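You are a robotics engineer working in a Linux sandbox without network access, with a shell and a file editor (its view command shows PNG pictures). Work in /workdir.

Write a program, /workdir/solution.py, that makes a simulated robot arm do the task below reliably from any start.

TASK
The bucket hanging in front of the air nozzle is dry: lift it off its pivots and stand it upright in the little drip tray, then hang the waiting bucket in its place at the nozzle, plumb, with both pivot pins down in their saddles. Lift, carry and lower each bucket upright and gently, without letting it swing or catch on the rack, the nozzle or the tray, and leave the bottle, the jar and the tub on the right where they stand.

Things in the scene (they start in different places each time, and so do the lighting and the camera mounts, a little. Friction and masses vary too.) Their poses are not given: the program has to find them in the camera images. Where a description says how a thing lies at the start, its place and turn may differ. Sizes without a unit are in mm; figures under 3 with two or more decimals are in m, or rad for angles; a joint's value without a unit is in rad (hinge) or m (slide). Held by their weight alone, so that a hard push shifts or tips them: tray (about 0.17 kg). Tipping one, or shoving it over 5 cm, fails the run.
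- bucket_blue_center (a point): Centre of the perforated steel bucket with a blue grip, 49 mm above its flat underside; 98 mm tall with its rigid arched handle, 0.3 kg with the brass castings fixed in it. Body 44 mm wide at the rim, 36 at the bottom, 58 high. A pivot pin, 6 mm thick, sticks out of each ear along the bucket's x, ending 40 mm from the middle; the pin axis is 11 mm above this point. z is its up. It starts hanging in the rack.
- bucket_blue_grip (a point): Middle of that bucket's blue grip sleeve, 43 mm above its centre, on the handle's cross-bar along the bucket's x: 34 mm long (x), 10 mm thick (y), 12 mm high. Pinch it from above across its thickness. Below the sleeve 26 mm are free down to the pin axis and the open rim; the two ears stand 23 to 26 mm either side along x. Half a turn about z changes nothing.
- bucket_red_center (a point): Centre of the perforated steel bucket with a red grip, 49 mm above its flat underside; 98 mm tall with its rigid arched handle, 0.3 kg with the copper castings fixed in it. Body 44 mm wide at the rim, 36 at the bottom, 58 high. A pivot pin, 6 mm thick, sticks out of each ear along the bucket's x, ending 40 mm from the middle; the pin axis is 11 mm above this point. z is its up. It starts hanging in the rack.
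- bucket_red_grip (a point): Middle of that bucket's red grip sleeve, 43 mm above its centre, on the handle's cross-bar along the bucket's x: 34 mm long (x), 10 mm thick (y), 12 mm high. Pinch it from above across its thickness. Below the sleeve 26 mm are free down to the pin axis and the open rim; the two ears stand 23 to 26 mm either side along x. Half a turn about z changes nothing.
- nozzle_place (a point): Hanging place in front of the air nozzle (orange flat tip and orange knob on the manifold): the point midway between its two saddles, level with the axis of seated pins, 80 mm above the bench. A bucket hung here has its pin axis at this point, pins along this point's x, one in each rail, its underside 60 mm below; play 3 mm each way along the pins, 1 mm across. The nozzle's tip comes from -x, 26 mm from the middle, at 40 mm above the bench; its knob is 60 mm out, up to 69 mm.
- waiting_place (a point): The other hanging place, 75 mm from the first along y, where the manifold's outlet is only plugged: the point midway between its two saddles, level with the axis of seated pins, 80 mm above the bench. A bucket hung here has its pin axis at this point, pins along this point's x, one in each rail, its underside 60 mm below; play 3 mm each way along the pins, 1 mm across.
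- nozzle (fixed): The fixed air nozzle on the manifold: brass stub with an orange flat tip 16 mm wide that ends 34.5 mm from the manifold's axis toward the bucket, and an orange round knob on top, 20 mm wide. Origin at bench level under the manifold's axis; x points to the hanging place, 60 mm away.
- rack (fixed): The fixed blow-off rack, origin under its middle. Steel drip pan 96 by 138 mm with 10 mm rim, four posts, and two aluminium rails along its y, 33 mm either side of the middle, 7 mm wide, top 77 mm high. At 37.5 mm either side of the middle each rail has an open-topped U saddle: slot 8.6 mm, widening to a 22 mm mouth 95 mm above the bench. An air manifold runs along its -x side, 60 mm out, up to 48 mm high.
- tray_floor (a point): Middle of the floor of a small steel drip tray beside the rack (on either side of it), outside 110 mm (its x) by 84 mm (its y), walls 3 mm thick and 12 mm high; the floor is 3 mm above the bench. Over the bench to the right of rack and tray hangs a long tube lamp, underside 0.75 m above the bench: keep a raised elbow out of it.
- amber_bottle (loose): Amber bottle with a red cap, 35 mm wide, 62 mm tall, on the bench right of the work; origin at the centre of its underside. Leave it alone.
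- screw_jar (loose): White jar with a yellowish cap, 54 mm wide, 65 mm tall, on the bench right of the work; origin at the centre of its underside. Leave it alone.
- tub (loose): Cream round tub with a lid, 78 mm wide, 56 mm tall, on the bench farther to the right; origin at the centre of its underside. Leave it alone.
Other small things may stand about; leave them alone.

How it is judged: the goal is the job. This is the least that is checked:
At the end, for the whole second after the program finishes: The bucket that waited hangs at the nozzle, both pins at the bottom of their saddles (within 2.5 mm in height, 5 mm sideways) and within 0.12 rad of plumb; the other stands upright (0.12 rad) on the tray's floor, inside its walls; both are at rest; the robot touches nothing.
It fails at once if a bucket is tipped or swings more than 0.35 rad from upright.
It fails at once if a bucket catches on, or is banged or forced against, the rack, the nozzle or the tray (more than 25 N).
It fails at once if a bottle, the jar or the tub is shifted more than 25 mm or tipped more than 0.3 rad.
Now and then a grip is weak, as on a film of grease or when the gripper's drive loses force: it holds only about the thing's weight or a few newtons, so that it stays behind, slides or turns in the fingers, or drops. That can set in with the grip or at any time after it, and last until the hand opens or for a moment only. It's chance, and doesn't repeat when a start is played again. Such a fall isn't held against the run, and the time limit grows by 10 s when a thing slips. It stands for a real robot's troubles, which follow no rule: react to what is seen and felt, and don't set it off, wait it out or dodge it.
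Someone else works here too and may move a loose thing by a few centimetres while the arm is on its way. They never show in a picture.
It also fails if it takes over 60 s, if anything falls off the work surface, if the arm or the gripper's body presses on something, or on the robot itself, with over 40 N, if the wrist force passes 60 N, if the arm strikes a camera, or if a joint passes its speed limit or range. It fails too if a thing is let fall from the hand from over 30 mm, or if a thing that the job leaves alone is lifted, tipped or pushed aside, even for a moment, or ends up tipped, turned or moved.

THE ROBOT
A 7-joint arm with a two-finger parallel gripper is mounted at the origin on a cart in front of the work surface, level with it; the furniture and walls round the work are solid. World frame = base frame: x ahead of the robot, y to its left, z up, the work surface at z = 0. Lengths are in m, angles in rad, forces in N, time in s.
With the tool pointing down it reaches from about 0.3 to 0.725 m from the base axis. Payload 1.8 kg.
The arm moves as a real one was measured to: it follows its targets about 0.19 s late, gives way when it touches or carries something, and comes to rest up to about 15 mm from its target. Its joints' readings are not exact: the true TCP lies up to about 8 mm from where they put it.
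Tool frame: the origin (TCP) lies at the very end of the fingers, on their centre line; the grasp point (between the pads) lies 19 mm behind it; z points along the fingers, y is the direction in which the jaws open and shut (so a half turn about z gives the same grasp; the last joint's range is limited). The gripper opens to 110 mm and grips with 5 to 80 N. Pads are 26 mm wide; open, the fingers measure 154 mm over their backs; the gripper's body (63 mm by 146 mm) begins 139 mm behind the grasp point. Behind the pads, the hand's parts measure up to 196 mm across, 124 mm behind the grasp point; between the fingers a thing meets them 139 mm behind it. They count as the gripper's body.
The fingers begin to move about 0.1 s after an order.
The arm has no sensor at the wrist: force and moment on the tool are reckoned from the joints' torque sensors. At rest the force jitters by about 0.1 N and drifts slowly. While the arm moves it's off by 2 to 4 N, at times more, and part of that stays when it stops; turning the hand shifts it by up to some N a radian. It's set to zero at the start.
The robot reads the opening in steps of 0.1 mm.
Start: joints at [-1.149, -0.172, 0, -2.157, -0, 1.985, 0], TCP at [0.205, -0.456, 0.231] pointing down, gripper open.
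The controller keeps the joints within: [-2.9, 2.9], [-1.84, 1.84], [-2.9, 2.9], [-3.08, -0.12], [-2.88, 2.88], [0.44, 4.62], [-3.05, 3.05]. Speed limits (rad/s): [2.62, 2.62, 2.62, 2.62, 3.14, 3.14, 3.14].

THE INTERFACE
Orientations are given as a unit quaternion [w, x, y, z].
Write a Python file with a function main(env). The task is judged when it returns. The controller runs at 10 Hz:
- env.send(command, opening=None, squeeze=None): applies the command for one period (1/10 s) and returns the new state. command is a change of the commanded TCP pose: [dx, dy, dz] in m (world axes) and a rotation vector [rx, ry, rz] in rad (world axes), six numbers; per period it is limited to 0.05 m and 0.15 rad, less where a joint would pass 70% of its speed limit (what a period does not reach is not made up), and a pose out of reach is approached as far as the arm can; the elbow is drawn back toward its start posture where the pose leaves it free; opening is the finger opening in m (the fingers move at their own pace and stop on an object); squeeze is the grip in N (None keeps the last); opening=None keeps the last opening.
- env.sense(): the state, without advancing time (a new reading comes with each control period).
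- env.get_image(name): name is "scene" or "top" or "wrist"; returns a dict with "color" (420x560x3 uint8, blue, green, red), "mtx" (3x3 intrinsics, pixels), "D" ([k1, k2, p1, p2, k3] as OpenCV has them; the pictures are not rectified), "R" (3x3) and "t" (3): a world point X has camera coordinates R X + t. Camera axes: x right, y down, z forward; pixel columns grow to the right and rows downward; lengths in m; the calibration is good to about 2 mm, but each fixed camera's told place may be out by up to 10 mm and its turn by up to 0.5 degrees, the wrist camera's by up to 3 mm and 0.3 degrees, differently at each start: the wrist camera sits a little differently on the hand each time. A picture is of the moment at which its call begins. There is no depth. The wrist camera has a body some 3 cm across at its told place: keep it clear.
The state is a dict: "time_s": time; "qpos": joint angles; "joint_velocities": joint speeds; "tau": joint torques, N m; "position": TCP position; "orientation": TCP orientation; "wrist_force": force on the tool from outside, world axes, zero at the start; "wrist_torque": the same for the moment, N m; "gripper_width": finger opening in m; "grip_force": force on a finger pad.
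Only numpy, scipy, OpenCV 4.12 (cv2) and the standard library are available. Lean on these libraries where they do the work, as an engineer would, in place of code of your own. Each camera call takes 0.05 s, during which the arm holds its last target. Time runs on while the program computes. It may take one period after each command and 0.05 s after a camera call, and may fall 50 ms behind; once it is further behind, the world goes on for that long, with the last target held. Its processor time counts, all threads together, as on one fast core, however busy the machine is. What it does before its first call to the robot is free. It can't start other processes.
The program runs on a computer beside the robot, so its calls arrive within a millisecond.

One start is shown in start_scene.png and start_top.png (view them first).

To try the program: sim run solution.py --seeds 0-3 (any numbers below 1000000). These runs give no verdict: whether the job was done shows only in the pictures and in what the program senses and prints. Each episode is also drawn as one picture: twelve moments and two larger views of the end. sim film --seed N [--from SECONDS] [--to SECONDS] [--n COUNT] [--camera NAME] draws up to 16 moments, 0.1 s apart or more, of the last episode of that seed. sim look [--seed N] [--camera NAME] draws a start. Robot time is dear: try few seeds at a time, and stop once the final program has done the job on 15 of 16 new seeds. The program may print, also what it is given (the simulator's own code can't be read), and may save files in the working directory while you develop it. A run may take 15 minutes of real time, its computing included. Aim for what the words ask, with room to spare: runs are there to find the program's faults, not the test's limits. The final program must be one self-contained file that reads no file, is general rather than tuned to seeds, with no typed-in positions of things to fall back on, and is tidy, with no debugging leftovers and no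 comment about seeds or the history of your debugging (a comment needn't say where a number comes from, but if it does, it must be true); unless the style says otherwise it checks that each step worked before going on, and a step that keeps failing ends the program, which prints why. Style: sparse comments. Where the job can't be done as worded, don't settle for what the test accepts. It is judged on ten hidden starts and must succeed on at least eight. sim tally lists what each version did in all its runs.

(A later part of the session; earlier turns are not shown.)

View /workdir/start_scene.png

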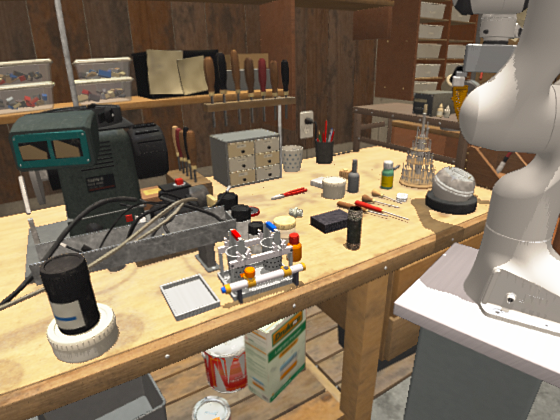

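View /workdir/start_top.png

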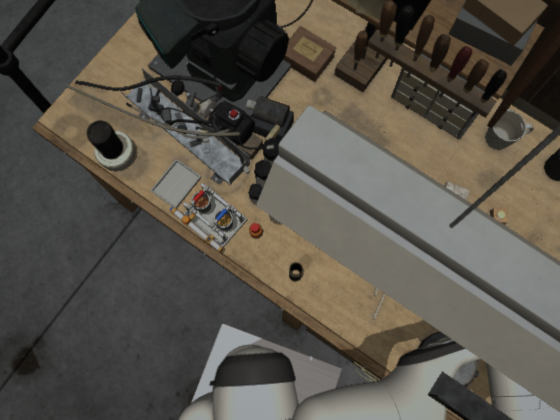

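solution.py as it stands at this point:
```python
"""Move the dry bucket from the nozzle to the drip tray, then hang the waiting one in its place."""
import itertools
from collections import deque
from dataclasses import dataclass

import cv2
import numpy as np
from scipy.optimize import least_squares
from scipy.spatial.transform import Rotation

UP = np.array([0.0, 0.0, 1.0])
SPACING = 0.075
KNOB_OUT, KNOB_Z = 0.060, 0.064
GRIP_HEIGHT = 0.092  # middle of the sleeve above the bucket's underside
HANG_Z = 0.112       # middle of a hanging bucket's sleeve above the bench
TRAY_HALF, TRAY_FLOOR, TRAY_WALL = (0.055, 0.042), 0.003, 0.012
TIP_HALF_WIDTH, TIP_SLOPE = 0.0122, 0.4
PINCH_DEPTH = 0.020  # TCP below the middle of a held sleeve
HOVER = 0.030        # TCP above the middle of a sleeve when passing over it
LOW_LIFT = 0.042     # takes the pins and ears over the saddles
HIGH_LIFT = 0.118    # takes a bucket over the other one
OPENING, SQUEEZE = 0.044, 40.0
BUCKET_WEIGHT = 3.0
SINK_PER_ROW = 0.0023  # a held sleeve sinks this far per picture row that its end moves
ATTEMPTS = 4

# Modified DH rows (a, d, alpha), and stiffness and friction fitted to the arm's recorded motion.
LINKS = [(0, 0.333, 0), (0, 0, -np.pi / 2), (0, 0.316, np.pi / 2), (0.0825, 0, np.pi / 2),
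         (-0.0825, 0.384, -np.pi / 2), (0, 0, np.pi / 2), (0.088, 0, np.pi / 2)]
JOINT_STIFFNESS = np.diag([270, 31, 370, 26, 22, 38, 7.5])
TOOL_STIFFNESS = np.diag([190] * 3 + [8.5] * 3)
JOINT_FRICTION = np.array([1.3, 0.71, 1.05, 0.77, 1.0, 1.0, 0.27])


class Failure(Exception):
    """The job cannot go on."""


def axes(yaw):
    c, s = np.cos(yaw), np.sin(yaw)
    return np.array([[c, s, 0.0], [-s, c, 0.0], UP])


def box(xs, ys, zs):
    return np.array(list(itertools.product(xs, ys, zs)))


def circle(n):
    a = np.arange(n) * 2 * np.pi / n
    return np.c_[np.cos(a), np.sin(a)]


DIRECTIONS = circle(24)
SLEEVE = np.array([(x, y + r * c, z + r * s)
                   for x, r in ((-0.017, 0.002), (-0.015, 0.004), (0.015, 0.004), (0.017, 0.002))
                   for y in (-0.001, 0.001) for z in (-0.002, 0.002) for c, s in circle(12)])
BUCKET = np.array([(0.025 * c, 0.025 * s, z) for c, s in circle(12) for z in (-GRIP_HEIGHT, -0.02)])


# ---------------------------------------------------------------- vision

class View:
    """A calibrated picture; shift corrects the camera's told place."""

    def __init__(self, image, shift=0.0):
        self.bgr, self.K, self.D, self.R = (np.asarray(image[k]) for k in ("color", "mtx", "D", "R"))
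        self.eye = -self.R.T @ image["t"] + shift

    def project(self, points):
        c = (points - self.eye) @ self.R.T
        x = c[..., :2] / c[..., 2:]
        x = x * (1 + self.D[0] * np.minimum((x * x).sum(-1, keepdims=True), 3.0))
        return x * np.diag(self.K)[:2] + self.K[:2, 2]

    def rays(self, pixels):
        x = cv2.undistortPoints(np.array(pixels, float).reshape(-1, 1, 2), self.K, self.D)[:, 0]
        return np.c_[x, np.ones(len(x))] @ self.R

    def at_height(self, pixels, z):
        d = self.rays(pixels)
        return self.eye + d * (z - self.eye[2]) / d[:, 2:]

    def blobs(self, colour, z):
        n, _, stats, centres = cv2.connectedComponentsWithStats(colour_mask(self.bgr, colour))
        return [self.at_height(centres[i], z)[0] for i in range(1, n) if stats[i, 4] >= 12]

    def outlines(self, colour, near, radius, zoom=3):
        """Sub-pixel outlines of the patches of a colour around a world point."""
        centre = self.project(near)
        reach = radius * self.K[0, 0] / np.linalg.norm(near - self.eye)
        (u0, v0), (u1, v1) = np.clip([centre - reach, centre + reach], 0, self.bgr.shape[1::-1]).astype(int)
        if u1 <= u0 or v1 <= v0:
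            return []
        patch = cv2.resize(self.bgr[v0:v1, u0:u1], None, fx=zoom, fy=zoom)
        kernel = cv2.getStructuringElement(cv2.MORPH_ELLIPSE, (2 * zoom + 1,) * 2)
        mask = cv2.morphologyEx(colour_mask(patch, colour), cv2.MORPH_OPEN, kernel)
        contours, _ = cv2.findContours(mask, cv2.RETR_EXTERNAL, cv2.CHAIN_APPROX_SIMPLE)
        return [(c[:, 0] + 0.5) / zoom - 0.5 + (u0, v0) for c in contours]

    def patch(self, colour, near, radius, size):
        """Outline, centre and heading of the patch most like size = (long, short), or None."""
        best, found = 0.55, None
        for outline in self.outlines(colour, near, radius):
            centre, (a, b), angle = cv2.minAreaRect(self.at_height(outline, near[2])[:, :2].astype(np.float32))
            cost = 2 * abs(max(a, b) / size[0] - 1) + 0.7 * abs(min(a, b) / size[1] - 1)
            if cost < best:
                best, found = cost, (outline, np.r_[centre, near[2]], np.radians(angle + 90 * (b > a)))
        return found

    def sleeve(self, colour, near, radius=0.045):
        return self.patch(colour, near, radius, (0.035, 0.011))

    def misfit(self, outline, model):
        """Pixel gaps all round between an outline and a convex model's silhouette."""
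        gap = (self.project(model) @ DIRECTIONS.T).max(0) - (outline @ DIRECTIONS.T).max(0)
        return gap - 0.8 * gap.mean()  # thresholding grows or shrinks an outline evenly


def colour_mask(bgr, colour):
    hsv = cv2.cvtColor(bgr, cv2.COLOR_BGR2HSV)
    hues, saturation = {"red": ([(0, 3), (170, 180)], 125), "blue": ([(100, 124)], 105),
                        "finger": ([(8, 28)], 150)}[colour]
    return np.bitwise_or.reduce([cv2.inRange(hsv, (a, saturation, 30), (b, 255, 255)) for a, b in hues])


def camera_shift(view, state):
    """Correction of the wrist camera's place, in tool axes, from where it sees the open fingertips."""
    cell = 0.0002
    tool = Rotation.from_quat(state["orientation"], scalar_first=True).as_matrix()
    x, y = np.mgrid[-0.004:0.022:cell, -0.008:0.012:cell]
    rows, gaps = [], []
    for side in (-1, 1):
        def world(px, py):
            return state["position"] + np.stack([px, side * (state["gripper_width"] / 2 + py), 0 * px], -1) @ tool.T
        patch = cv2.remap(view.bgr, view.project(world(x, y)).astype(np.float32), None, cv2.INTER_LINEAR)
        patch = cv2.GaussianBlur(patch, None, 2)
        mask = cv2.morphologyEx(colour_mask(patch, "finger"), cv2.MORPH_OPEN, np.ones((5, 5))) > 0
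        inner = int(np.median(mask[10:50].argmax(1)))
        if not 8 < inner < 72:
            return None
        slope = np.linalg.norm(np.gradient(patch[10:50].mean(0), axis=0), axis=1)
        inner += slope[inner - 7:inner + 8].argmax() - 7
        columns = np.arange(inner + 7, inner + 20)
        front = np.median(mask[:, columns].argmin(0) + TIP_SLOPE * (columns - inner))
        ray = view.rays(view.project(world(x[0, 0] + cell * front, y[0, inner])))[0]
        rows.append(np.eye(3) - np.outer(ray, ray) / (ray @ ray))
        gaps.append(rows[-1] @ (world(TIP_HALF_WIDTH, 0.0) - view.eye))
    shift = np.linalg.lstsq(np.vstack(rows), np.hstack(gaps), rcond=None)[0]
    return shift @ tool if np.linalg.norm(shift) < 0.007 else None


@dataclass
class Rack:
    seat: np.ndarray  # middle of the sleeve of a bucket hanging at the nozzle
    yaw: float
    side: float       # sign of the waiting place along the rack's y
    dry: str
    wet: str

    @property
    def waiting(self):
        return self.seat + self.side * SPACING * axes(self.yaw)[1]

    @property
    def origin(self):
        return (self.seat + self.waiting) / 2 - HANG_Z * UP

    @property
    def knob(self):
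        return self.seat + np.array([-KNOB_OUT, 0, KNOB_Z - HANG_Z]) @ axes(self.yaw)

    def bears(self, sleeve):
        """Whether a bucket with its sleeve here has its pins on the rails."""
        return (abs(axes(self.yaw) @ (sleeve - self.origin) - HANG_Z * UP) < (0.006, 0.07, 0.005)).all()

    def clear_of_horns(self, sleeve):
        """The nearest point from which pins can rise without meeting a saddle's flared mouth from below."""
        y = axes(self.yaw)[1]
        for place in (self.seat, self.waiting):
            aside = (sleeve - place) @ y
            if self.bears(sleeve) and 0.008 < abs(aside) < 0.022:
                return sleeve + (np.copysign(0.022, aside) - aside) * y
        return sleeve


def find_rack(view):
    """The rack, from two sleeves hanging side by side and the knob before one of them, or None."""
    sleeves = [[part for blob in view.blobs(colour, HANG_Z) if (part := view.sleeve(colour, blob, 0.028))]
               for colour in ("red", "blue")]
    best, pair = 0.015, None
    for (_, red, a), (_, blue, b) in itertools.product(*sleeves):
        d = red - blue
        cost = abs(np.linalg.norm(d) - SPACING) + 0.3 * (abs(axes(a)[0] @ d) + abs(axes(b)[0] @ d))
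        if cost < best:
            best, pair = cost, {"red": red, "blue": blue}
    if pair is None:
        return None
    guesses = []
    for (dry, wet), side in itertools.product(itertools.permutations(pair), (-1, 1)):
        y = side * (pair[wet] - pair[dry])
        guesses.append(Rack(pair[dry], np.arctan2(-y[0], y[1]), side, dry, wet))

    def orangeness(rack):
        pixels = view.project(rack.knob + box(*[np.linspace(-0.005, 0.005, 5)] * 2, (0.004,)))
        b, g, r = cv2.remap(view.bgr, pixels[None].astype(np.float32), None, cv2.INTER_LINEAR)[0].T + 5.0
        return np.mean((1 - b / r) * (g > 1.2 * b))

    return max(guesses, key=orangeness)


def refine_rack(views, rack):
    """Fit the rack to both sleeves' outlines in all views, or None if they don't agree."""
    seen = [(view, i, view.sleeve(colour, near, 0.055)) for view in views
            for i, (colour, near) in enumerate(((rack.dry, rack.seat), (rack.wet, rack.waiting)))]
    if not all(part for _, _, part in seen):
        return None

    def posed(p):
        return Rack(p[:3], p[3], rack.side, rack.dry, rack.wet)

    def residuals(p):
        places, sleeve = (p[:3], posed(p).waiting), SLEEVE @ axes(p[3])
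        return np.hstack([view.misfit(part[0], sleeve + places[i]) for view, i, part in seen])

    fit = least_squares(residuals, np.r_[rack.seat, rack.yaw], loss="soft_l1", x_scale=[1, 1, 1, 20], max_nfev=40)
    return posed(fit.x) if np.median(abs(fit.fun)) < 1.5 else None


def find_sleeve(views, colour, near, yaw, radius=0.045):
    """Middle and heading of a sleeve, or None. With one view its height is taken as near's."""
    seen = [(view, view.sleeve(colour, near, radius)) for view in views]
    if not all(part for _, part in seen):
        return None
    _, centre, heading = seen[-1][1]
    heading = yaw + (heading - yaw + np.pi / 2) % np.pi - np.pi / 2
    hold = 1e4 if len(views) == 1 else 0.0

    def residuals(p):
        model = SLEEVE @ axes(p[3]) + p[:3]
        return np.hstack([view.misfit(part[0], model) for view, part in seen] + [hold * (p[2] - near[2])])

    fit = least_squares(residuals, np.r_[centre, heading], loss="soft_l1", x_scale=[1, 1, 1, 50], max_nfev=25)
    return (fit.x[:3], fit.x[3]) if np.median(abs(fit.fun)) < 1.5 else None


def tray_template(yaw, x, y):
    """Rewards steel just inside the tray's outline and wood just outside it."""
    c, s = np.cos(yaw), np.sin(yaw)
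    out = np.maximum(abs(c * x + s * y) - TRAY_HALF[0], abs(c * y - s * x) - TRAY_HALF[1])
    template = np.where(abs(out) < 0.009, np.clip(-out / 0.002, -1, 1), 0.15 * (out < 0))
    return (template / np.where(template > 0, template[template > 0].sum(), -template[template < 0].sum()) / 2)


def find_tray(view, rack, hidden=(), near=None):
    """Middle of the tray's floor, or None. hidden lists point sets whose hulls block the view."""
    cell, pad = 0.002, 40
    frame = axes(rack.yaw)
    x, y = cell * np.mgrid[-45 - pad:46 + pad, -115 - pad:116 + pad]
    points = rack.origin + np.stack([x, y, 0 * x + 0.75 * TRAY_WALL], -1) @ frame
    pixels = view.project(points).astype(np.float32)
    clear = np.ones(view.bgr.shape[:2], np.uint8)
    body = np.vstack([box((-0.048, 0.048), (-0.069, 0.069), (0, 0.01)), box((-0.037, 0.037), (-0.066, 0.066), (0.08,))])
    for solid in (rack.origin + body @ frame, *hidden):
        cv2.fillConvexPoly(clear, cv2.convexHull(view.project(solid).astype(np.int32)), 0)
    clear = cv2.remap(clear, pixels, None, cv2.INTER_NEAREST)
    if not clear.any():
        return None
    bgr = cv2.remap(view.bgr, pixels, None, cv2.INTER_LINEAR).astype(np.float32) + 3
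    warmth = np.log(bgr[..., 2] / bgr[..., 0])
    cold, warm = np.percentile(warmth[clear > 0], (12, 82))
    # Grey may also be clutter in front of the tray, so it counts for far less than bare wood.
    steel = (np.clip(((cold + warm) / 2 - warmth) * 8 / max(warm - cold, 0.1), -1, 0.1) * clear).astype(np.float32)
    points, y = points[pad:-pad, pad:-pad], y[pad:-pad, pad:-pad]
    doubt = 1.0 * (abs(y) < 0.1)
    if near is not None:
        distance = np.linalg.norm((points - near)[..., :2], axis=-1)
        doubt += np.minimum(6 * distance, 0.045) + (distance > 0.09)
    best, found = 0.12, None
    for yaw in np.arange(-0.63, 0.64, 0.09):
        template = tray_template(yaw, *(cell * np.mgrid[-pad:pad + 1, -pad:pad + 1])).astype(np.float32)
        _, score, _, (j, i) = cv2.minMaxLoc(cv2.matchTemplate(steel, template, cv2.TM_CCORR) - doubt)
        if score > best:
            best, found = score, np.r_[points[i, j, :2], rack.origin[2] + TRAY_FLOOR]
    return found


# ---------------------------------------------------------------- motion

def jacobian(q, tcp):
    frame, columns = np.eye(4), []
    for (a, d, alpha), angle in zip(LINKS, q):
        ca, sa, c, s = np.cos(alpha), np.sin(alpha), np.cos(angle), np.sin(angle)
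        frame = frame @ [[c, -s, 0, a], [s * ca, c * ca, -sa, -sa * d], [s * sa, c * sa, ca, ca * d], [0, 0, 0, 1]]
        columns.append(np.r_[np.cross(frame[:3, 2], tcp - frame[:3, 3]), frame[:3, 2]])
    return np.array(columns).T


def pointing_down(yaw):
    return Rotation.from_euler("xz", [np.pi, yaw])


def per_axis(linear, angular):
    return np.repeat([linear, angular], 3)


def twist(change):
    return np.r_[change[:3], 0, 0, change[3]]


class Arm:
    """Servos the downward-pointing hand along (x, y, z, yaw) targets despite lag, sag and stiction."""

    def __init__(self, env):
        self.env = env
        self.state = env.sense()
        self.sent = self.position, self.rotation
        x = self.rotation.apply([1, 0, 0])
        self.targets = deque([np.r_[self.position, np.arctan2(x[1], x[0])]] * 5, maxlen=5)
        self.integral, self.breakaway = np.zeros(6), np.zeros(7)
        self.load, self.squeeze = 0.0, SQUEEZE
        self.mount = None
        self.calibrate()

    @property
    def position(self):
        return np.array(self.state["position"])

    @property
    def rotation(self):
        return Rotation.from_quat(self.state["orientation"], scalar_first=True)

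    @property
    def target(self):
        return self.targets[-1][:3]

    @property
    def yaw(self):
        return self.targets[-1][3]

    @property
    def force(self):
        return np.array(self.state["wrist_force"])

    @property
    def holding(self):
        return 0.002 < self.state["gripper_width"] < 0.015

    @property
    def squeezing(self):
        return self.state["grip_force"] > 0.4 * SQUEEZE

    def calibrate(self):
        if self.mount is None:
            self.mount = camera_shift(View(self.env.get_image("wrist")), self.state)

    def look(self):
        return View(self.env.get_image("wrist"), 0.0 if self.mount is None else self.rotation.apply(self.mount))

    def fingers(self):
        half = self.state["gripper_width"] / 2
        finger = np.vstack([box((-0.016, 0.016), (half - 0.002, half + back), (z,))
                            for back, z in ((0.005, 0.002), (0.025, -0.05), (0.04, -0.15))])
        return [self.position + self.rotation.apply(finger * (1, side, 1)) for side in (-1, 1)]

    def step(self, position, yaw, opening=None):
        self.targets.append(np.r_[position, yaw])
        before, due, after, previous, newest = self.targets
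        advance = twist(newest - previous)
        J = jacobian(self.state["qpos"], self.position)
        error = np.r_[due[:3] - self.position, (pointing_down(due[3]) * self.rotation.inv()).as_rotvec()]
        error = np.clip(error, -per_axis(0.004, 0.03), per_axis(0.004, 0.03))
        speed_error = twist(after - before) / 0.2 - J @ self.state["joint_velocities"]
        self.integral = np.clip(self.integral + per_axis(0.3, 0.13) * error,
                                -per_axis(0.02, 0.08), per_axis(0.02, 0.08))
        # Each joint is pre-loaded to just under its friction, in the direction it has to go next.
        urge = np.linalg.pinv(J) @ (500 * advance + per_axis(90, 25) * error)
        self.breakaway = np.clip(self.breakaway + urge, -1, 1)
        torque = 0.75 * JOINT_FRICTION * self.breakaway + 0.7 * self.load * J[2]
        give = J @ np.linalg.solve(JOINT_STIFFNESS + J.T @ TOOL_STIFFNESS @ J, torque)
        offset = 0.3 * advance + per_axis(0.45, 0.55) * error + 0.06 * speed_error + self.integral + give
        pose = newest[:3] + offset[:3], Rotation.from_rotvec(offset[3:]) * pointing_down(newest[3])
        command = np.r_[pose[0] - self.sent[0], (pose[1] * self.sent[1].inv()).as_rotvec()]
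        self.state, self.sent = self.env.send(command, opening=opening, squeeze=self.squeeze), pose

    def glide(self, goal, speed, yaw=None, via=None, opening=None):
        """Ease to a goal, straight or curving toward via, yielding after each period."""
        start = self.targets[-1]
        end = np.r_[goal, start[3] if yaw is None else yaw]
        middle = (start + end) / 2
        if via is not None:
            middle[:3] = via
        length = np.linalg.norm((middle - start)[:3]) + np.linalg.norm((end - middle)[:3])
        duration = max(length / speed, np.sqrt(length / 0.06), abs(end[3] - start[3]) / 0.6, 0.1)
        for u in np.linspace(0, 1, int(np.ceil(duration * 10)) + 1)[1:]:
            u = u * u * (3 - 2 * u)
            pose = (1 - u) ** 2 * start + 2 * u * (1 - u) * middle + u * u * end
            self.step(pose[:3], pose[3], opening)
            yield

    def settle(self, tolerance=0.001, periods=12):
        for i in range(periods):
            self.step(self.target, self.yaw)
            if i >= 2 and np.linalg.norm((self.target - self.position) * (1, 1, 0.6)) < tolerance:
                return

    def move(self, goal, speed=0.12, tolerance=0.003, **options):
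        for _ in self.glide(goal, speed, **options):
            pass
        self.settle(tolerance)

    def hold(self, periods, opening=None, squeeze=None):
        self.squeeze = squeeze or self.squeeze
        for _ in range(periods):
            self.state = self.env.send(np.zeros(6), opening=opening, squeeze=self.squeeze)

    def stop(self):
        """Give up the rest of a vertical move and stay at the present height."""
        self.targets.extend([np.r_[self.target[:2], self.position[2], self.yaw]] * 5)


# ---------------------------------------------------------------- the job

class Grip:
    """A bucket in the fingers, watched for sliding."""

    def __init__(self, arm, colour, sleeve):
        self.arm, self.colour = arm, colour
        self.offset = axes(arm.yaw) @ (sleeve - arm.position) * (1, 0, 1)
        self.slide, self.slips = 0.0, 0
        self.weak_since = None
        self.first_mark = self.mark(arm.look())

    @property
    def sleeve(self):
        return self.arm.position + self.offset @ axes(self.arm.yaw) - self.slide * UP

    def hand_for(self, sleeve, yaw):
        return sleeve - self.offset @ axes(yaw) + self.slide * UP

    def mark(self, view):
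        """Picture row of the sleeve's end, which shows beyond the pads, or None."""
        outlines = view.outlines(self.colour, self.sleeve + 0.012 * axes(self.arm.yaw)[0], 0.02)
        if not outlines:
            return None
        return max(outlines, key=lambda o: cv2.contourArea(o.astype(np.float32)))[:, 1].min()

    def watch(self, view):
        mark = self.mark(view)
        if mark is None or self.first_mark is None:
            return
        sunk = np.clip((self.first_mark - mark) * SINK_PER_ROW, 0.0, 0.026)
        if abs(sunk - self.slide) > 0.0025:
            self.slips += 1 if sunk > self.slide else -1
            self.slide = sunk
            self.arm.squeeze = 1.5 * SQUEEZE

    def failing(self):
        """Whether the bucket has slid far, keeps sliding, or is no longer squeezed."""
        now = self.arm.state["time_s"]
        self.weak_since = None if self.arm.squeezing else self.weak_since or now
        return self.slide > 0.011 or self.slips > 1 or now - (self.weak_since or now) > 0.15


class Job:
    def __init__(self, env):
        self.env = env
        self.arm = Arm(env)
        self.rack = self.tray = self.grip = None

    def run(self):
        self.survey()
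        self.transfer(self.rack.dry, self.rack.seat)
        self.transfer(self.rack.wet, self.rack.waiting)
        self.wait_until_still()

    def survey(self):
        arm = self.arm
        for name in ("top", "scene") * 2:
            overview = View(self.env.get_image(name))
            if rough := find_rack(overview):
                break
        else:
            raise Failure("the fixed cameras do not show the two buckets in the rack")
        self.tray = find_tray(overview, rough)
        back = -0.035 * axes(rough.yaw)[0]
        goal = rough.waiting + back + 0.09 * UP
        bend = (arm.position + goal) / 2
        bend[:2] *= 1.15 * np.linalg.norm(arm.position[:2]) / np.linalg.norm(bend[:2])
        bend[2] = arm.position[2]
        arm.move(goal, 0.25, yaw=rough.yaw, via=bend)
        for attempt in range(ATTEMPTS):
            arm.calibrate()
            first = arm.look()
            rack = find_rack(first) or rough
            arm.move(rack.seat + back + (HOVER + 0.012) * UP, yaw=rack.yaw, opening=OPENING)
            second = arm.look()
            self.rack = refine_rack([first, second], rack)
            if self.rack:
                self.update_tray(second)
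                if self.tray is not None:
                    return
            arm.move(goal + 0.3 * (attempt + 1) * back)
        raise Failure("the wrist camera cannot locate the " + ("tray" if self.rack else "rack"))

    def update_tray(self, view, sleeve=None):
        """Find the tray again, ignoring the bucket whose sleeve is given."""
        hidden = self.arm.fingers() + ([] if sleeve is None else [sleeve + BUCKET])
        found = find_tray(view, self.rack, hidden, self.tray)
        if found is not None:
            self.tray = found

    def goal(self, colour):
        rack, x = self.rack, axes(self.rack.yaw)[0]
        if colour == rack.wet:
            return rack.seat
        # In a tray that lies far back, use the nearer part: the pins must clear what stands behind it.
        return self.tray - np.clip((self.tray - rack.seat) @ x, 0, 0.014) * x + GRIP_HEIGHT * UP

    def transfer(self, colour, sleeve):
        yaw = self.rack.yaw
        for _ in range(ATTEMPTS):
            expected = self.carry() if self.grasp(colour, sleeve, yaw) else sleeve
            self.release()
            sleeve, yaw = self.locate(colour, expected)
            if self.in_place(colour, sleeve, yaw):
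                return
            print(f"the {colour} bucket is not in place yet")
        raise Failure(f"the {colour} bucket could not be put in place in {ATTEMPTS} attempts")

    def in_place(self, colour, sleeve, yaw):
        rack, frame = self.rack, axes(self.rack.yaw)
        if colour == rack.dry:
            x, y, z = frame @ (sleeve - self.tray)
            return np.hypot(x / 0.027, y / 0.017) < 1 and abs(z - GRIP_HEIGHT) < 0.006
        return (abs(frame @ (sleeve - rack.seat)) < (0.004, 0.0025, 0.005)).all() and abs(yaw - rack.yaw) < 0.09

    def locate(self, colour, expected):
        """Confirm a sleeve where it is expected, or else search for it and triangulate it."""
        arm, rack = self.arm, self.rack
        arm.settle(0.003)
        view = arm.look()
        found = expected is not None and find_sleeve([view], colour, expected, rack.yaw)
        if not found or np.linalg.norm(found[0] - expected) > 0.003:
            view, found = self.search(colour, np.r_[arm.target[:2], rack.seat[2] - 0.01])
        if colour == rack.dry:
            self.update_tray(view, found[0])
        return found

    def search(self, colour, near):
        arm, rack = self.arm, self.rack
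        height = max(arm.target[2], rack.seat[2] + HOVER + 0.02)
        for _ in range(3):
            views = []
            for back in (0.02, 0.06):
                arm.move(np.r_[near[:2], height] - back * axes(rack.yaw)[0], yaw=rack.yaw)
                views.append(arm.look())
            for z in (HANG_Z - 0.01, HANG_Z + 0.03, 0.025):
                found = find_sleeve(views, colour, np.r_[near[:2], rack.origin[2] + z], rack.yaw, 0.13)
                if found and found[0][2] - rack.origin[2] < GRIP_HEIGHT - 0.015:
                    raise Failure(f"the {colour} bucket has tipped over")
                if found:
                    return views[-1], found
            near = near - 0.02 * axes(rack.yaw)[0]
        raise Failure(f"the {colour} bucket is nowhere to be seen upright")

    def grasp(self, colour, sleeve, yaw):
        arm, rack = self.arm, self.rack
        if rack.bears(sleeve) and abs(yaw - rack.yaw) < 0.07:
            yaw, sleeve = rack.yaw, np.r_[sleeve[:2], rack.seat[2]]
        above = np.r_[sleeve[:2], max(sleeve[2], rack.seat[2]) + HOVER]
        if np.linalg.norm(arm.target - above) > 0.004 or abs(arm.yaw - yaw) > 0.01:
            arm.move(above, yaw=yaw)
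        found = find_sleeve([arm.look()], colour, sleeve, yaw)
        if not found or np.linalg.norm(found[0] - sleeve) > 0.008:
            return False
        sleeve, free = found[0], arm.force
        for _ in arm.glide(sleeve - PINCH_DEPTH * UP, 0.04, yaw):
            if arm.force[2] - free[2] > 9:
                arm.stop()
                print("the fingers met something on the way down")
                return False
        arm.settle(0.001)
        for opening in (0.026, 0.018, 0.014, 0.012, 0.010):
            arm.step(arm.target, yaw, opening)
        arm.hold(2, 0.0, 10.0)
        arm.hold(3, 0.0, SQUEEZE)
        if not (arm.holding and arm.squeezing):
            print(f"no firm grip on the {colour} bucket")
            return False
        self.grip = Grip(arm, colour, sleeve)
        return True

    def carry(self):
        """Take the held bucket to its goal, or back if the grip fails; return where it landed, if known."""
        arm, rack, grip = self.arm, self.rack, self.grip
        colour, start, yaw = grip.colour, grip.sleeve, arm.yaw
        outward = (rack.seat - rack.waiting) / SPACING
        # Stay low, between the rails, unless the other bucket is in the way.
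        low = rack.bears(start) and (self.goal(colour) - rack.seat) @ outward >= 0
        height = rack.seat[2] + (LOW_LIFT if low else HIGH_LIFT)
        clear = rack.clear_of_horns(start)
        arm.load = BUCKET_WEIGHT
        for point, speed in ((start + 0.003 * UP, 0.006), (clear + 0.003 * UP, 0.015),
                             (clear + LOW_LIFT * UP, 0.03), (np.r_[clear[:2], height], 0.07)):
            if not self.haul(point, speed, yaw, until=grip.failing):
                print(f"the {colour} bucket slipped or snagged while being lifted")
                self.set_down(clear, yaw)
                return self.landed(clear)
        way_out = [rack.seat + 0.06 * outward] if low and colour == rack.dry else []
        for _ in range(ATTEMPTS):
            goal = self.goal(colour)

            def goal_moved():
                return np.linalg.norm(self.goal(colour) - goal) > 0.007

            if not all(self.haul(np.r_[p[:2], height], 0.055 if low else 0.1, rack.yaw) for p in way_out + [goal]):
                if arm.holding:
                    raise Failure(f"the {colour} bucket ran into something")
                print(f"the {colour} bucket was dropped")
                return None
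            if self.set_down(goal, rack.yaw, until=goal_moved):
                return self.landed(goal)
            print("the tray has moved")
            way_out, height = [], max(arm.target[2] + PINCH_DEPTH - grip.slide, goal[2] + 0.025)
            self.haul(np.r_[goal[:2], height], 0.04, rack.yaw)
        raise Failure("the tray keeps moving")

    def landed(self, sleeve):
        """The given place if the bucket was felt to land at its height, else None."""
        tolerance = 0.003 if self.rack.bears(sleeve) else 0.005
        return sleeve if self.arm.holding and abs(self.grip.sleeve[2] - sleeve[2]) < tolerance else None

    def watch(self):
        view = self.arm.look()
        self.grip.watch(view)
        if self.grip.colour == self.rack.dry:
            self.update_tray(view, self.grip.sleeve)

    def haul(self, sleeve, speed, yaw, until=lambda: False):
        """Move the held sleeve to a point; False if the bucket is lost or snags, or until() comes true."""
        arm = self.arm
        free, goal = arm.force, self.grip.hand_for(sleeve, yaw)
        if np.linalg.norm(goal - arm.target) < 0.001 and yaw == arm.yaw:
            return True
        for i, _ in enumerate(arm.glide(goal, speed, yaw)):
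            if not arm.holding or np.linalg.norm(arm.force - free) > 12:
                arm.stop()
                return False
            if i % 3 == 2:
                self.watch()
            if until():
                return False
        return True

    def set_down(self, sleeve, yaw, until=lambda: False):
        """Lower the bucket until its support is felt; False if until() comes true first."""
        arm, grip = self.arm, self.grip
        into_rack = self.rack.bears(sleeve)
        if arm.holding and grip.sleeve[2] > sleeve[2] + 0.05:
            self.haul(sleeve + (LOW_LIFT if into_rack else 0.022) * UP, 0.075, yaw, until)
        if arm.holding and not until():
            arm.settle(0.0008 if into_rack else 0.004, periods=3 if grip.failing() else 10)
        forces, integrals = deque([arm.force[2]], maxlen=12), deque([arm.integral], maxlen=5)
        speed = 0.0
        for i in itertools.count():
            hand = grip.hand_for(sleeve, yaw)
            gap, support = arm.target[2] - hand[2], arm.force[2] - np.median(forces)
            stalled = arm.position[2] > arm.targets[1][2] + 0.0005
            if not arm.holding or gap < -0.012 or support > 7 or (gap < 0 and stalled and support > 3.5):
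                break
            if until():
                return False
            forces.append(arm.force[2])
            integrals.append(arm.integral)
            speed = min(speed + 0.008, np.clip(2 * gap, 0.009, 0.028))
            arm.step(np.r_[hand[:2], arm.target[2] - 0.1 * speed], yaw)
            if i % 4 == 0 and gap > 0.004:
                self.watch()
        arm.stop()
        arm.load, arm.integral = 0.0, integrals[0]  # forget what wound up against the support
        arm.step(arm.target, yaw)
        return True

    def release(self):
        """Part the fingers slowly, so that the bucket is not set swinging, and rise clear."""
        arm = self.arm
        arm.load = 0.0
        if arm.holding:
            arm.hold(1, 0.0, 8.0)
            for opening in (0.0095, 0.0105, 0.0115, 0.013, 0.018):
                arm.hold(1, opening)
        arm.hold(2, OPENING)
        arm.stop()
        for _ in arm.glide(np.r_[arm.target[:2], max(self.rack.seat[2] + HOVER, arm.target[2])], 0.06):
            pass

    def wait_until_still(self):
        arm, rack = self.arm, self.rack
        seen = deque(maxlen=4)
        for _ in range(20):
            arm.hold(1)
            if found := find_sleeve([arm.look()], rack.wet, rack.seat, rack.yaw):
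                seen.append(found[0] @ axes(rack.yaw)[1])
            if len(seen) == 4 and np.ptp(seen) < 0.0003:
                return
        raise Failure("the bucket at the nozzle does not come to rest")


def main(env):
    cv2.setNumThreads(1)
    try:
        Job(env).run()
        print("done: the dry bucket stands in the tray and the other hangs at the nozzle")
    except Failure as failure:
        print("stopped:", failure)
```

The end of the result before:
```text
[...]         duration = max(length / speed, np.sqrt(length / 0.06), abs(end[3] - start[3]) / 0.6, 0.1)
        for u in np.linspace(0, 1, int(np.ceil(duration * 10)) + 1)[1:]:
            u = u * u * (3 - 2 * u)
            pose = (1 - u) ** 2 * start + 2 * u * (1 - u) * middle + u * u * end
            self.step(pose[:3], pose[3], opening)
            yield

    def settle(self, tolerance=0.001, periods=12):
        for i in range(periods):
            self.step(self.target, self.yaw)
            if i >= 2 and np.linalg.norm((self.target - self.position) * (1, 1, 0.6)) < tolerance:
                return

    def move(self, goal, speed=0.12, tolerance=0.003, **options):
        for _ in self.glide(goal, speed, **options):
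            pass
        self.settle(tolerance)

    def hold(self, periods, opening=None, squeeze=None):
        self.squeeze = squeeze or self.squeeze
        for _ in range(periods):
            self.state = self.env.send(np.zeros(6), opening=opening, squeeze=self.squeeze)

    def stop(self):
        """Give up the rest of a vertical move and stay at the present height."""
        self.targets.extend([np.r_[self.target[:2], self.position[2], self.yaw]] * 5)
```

```bash
cd /workdir; python3 - <<'E'
s=open('solution.py').read()
def rep(a,b):
    global s
    assert a in s,a; s=s.replace(a,b)
rep('''    def patch(self, colour, near, radius, size):
        """Outline, centre and heading of the patch most like size = (long, short), or None."""''','''    def sleeve(self, colour, near, radius):
        """Outline, centre and heading of the patch shaped most like a grip sleeve, or None."""''')
rep("size[0]","0.035");rep("size[1]","0.011")
rep('''    def sleeve(self, colour, near, radius=0.045):
        return self.patch(colour, near, radius, (0.035, 0.011))

''','')
rep("return (template / np.where(template > 0, template[template > 0].sum(), -template[template < 0].sum()) / 2)","return template / np.where(template > 0, template[template > 0].sum(), -template[template < 0].sum()) / 2")
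rep("speed=0.12, tolerance=0.003, **options","speed=0.12, **options");rep("self.settle(tolerance)","self.settle(0.003)")
rep('''        speed = 0.0
        for i in''','''        speed, deepest = 0.0, grip.slide
        for i in''')
rep('''            if not arm.holding or gap < -0.012 or support > 7 or (gap < 0 and stalled and support > 3.5):
''','''            deepest = max(deepest, grip.slide)
            pushed_back = gap < 0.004 and grip.slide < deepest  # a weak grip slides instead of pressing
            supported = support > 7 or (gap < 0 and stalled and support > 3.5) or pushed_back
            if supported or not arm.holding or gap + grip.slide < -0.011:
''')
rep("if i % 4 == 0 and gap > 0.004:","if i % 4 == 0 and (gap > 0.004 or grip.failing()):")
rep('''        arm.load = BUCKET_WEIGHT
''','''
        def slipping():
            return grip.failing() or (grip.slide > 0 and grip.sleeve[2] < start[2] + 0.003)

        arm.load = BUCKET_WEIGHT
''')
rep("until=grip.failing)","until=slipping)")
open('solution.py','w').write(s)
E
cat solution.py wrap.txt faults.txt > devf.py; sim run devf.py --seeds 15 > o; cat o; grep -q "done:" o && sim run solution.py --seeds 100-107 | grep -v drawn
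```

```text
seed 15: ran (49.9 s)
  peaks (forces smoothed over 0.04 s; joint_speed as a share of its limit): {'wrist_N': 3.32, 'joint_speed': 0.17}
  printed:
    6.5 update_tray 0.0122
    6.5 survey None [0.4034 0.2438 0.1166] 1 red [0.4538 0.4016 0.0076] [-0.0007  0.0026  0.0012]
    10.2 grasp True 0.0076
    the red bucket slipped or snagged while being lifted
    13.4 set_down  miss [-0.3 -1.1 -3.9] slide 0.0146
    17.8 in_place False [   9.8 -165.3   16.4] -0.007
    the red bucket is not in place yet
    21.9 grasp True 0.0076
    31.9 set_down  miss [0.6 0.1 0.8] slide 0.0
    34.1 in_place True [ 0.4 -1.2 -0. ] -0.011
    38.5 grasp True 0.0076
    45.9 set_down  miss [ 0.3 -0.1 -0.3] slide 0.0
    48.0 in_place True [ 0.2 -0.3 -0. ] -0.006
    48.5 wait_until_still None
    done: the dry bucket stands in the tray and the other hangs at the nozzle
    tag 11863 weak [(10.5, 0), (10.6, 0), (10.8, 0), (10.8, 0), (10.9, 0), (11.1, 0), (11.2, 0), (11.3, 0)]
seed 15 drawn, picture: /workdir/pics/film_37_15.png
1 run
seed 100: ran (36.85 s)
  peaks (forces smoothed over 0.04 s; joint_speed as a share of its limit): {'wrist_N': 3.67, 'joint_speed': 0.17}
  printed:
    done: the dry bucket stands in the tray and the other hangs at the nozzle
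seed 101: ran (37.5 s)
  peaks (forces smoothed over 0.04 s; joint_speed as a share of its limit): {'wrist_N': 3.88, 'joint_speed': 0.17}
  printed:
    done: the dry bucket stands in the tray and the other hangs at the nozzle
seed 102: ran (38.85 s)
  peaks (forces smoothed over 0.04 s; joint_speed as a share of its limit): {'wrist_N': 3.75, 'joint_speed': 0.17}; upsets: ['tray was moved 26 mm at 3.8 s']
  printed:
    done: the dry bucket stands in the tray and the other hangs at the nozzle
seed 103: ran (39.05 s)
  peaks (forces smoothed over 0.04 s; joint_speed as a share of its limit): {'wrist_N': 3.81, 'joint_speed': 0.17}; upsets: ['tray was moved 18 mm at 3.0 s']
  printed:
    done: the dry bucket stands in the tray and the other hangs at the nozzle
seed 104: ran (36.4 s)
  peaks (forces smoothed over 0.04 s; joint_speed as a share of its limit): {'wrist_N': 3.33, 'joint_speed': 0.18}
  printed:
    done: the dry bucket stands in the tray and the other hangs at the nozzle
seed 105: ran (38.85 s)
  peaks (forces smoothed over 0.04 s; joint_speed as a share of its limit): {'wrist_N': 3.12, 'joint_speed': 0.17}; upsets: ['tray was moved 29 mm at 8.3 s']
  printed:
    done: the dry bucket stands in the tray and the other hangs at the nozzle
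seed 106: ran (37.8 s)
  peaks (forces smoothed over 0.04 s; joint_speed as a share of its limit): {'wrist_N': 4.22, 'joint_speed': 0.19}
  printed:
    done: the dry bucket stands in the tray and the other hangs at the nozzle
seed 107: ran (40.75 s)
  peaks (forces smoothed over 0.04 s; joint_speed as a share of its limit): {'wrist_N': 3.34, 'joint_speed': 0.18}
  printed:
    no firm grip on the blue bucket
    the blue bucket is not in place yet
    done: the dry bucket stands in the tray and the other hangs at the nozzle
8 run
```

```bash
cd /workdir; sim run solution.py --seeds 108-115 | grep -v drawn; python3 - <<'E'
import glob,cv2,numpy as np
o=[]
for s in range(100,116):
    p=cv2.imread(glob.glob('pics/film_*_%d.png'%s)[-1])[735:985,100:540].copy();cv2.putText(p,str(s),(5,20),0,.7,(0,255,0),2);o.append(p)
cv2.imwrite('m.png',np.vstack([np.hstack(o[i:i+4]) for i in range(0,16,4)]))
E
sim tally
```

View /workdir/m.png

```text
seed 108: ran (36.15 s)
  peaks (forces smoothed over 0.04 s; joint_speed as a share of its limit): {'wrist_N': 4.93, 'joint_speed': 0.18}; upsets: ['tray was moved 27 mm at 4.8 s']
  printed:
    done: the dry bucket stands in the tray and the other hangs at the nozzle
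seed 109: ran (38.5 s)
  peaks (forces smoothed over 0.04 s; joint_speed as a share of its limit): {'wrist_N': 4.1, 'joint_speed': 0.17}
  printed:
    done: the dry bucket stands in the tray and the other hangs at the nozzle
seed 110: ran (38.95 s)
  peaks (forces smoothed over 0.04 s; joint_speed as a share of its limit): {'wrist_N': 4.9, 'joint_speed': 0.18}
  printed:
    done: the dry bucket stands in the tray and the other hangs at the nozzle
seed 111: ran (38.45 s)
  peaks (forces smoothed over 0.04 s; joint_speed as a share of its limit): {'wrist_N': 3.71, 'joint_speed': 0.17}
  printed:
    done: the dry bucket stands in the tray and the other hangs at the nozzle
seed 112: ran (38.75 s)
  peaks (forces smoothed over 0.04 s; joint_speed as a share of its limit): {'wrist_N': 4.2, 'joint_speed': 0.18}
  printed:
    done: the dry bucket stands in the tray and the other hangs at the nozzle
seed 113: ran (38.95 s)
  peaks (forces smoothed over 0.04 s; joint_speed as a share of its limit): {'wrist_N': 4.02, 'joint_speed': 0.17}
  printed:
    done: the dry bucket stands in the tray and the other hangs at the nozzle
seed 114: ran (37.5 s)
  peaks (forces smoothed over 0.04 s; joint_speed as a share of its limit): {'wrist_N': 4.34, 'joint_speed': 0.19}
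  printed:
    done: the dry bucket stands in the tray and the other hangs at the nozzle
seed 115: ran (36.95 s)
  peaks (forces smoothed over 0.04 s; joint_speed as a share of its limit): {'wrist_N': 4.21, 'joint_speed': 0.17}
  printed:
    done: the dry bucket stands in the tray and the other hangs at the nozzle
8 run
version 1, probe.py: 8 runs, on seeds 0-7; peak wrist force 0 N, highest fall 0 mm, largest shift of a thing to be left alone 0 mm
version 2, probe2.py: 2 runs, on seeds 0-1; peak wrist force 1 N, highest fall 0 mm, largest shift of a thing to be left alone 0 mm
version 3, probe3.py: 1 runs, on seeds 2; peak wrist force 2 N, highest fall 0 mm, largest shift of a thing to be left alone 0 mm
version 4, dev.py: 2 runs, on seeds 0-1; peak wrist force 4 N, highest fall 0 mm, largest shift of a thing to be left alone 0 mm
version 5, dev.py: 6 runs, on seeds 2-7; peak wrist force 5 N, highest fall 0 mm, largest shift of a thing to be left alone 0 mm
version 6, devf.py: 5 runs, on seeds 0-4; peak wrist force 2 N, highest fall 0 mm, largest shift of a thing to be left alone 0 mm
version 7, devf.py: 5 runs, on seeds 0-4; peak wrist force 5 N, highest fall 108 mm, largest shift of a thing to be left alone 0 mm
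version 8, dev.py: 6 runs, on seeds 2,10-14; peak wrist force 5 N, highest fall 0 mm, largest shift of a thing to be left alone 0 mm
version 9, devf.py: 1 runs, on seeds 15; peak wrist force 5 N, highest fall 0 mm, largest shift of a thing to be left alone 0 mm
version 10, devf.py: 1 runs, on seeds 15; peak wrist force 3 N, highest fall 0 mm, largest shift of a thing to be left alone 0 mm
version 11, solution.py as it stands: 16 runs, on seeds 100-115; peak wrist force 5 N, highest fall 0 mm, largest shift of a thing to be left alone 0 mm
```

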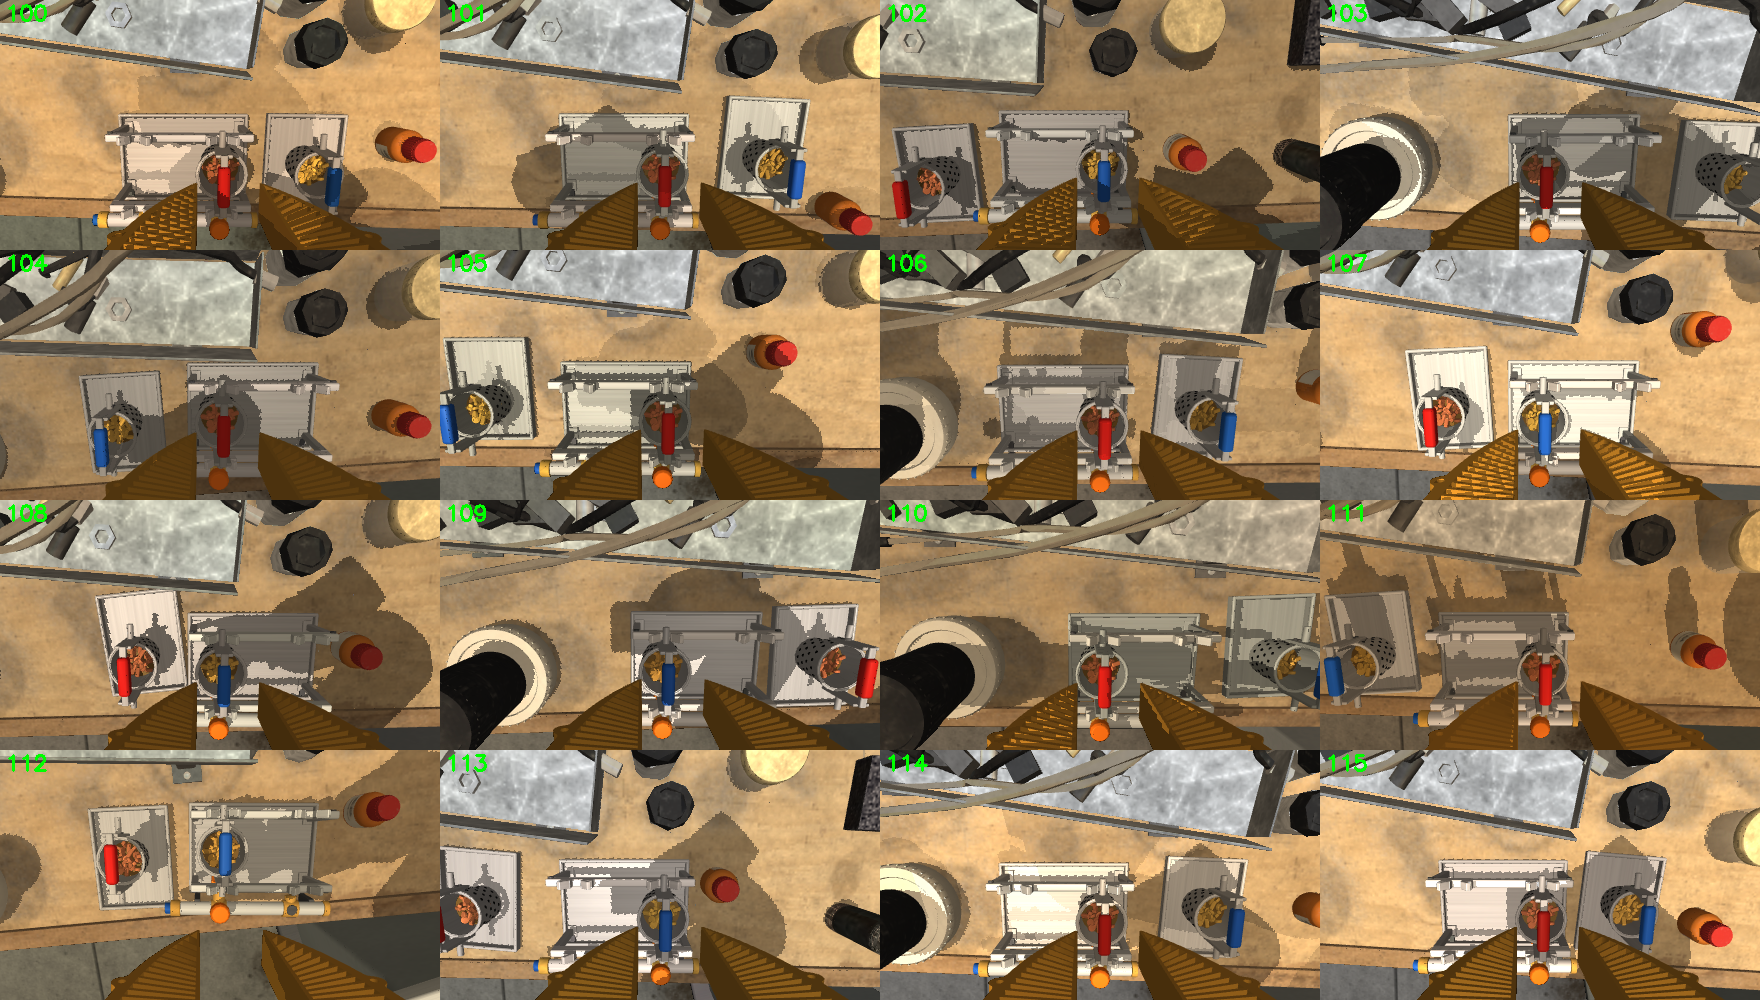

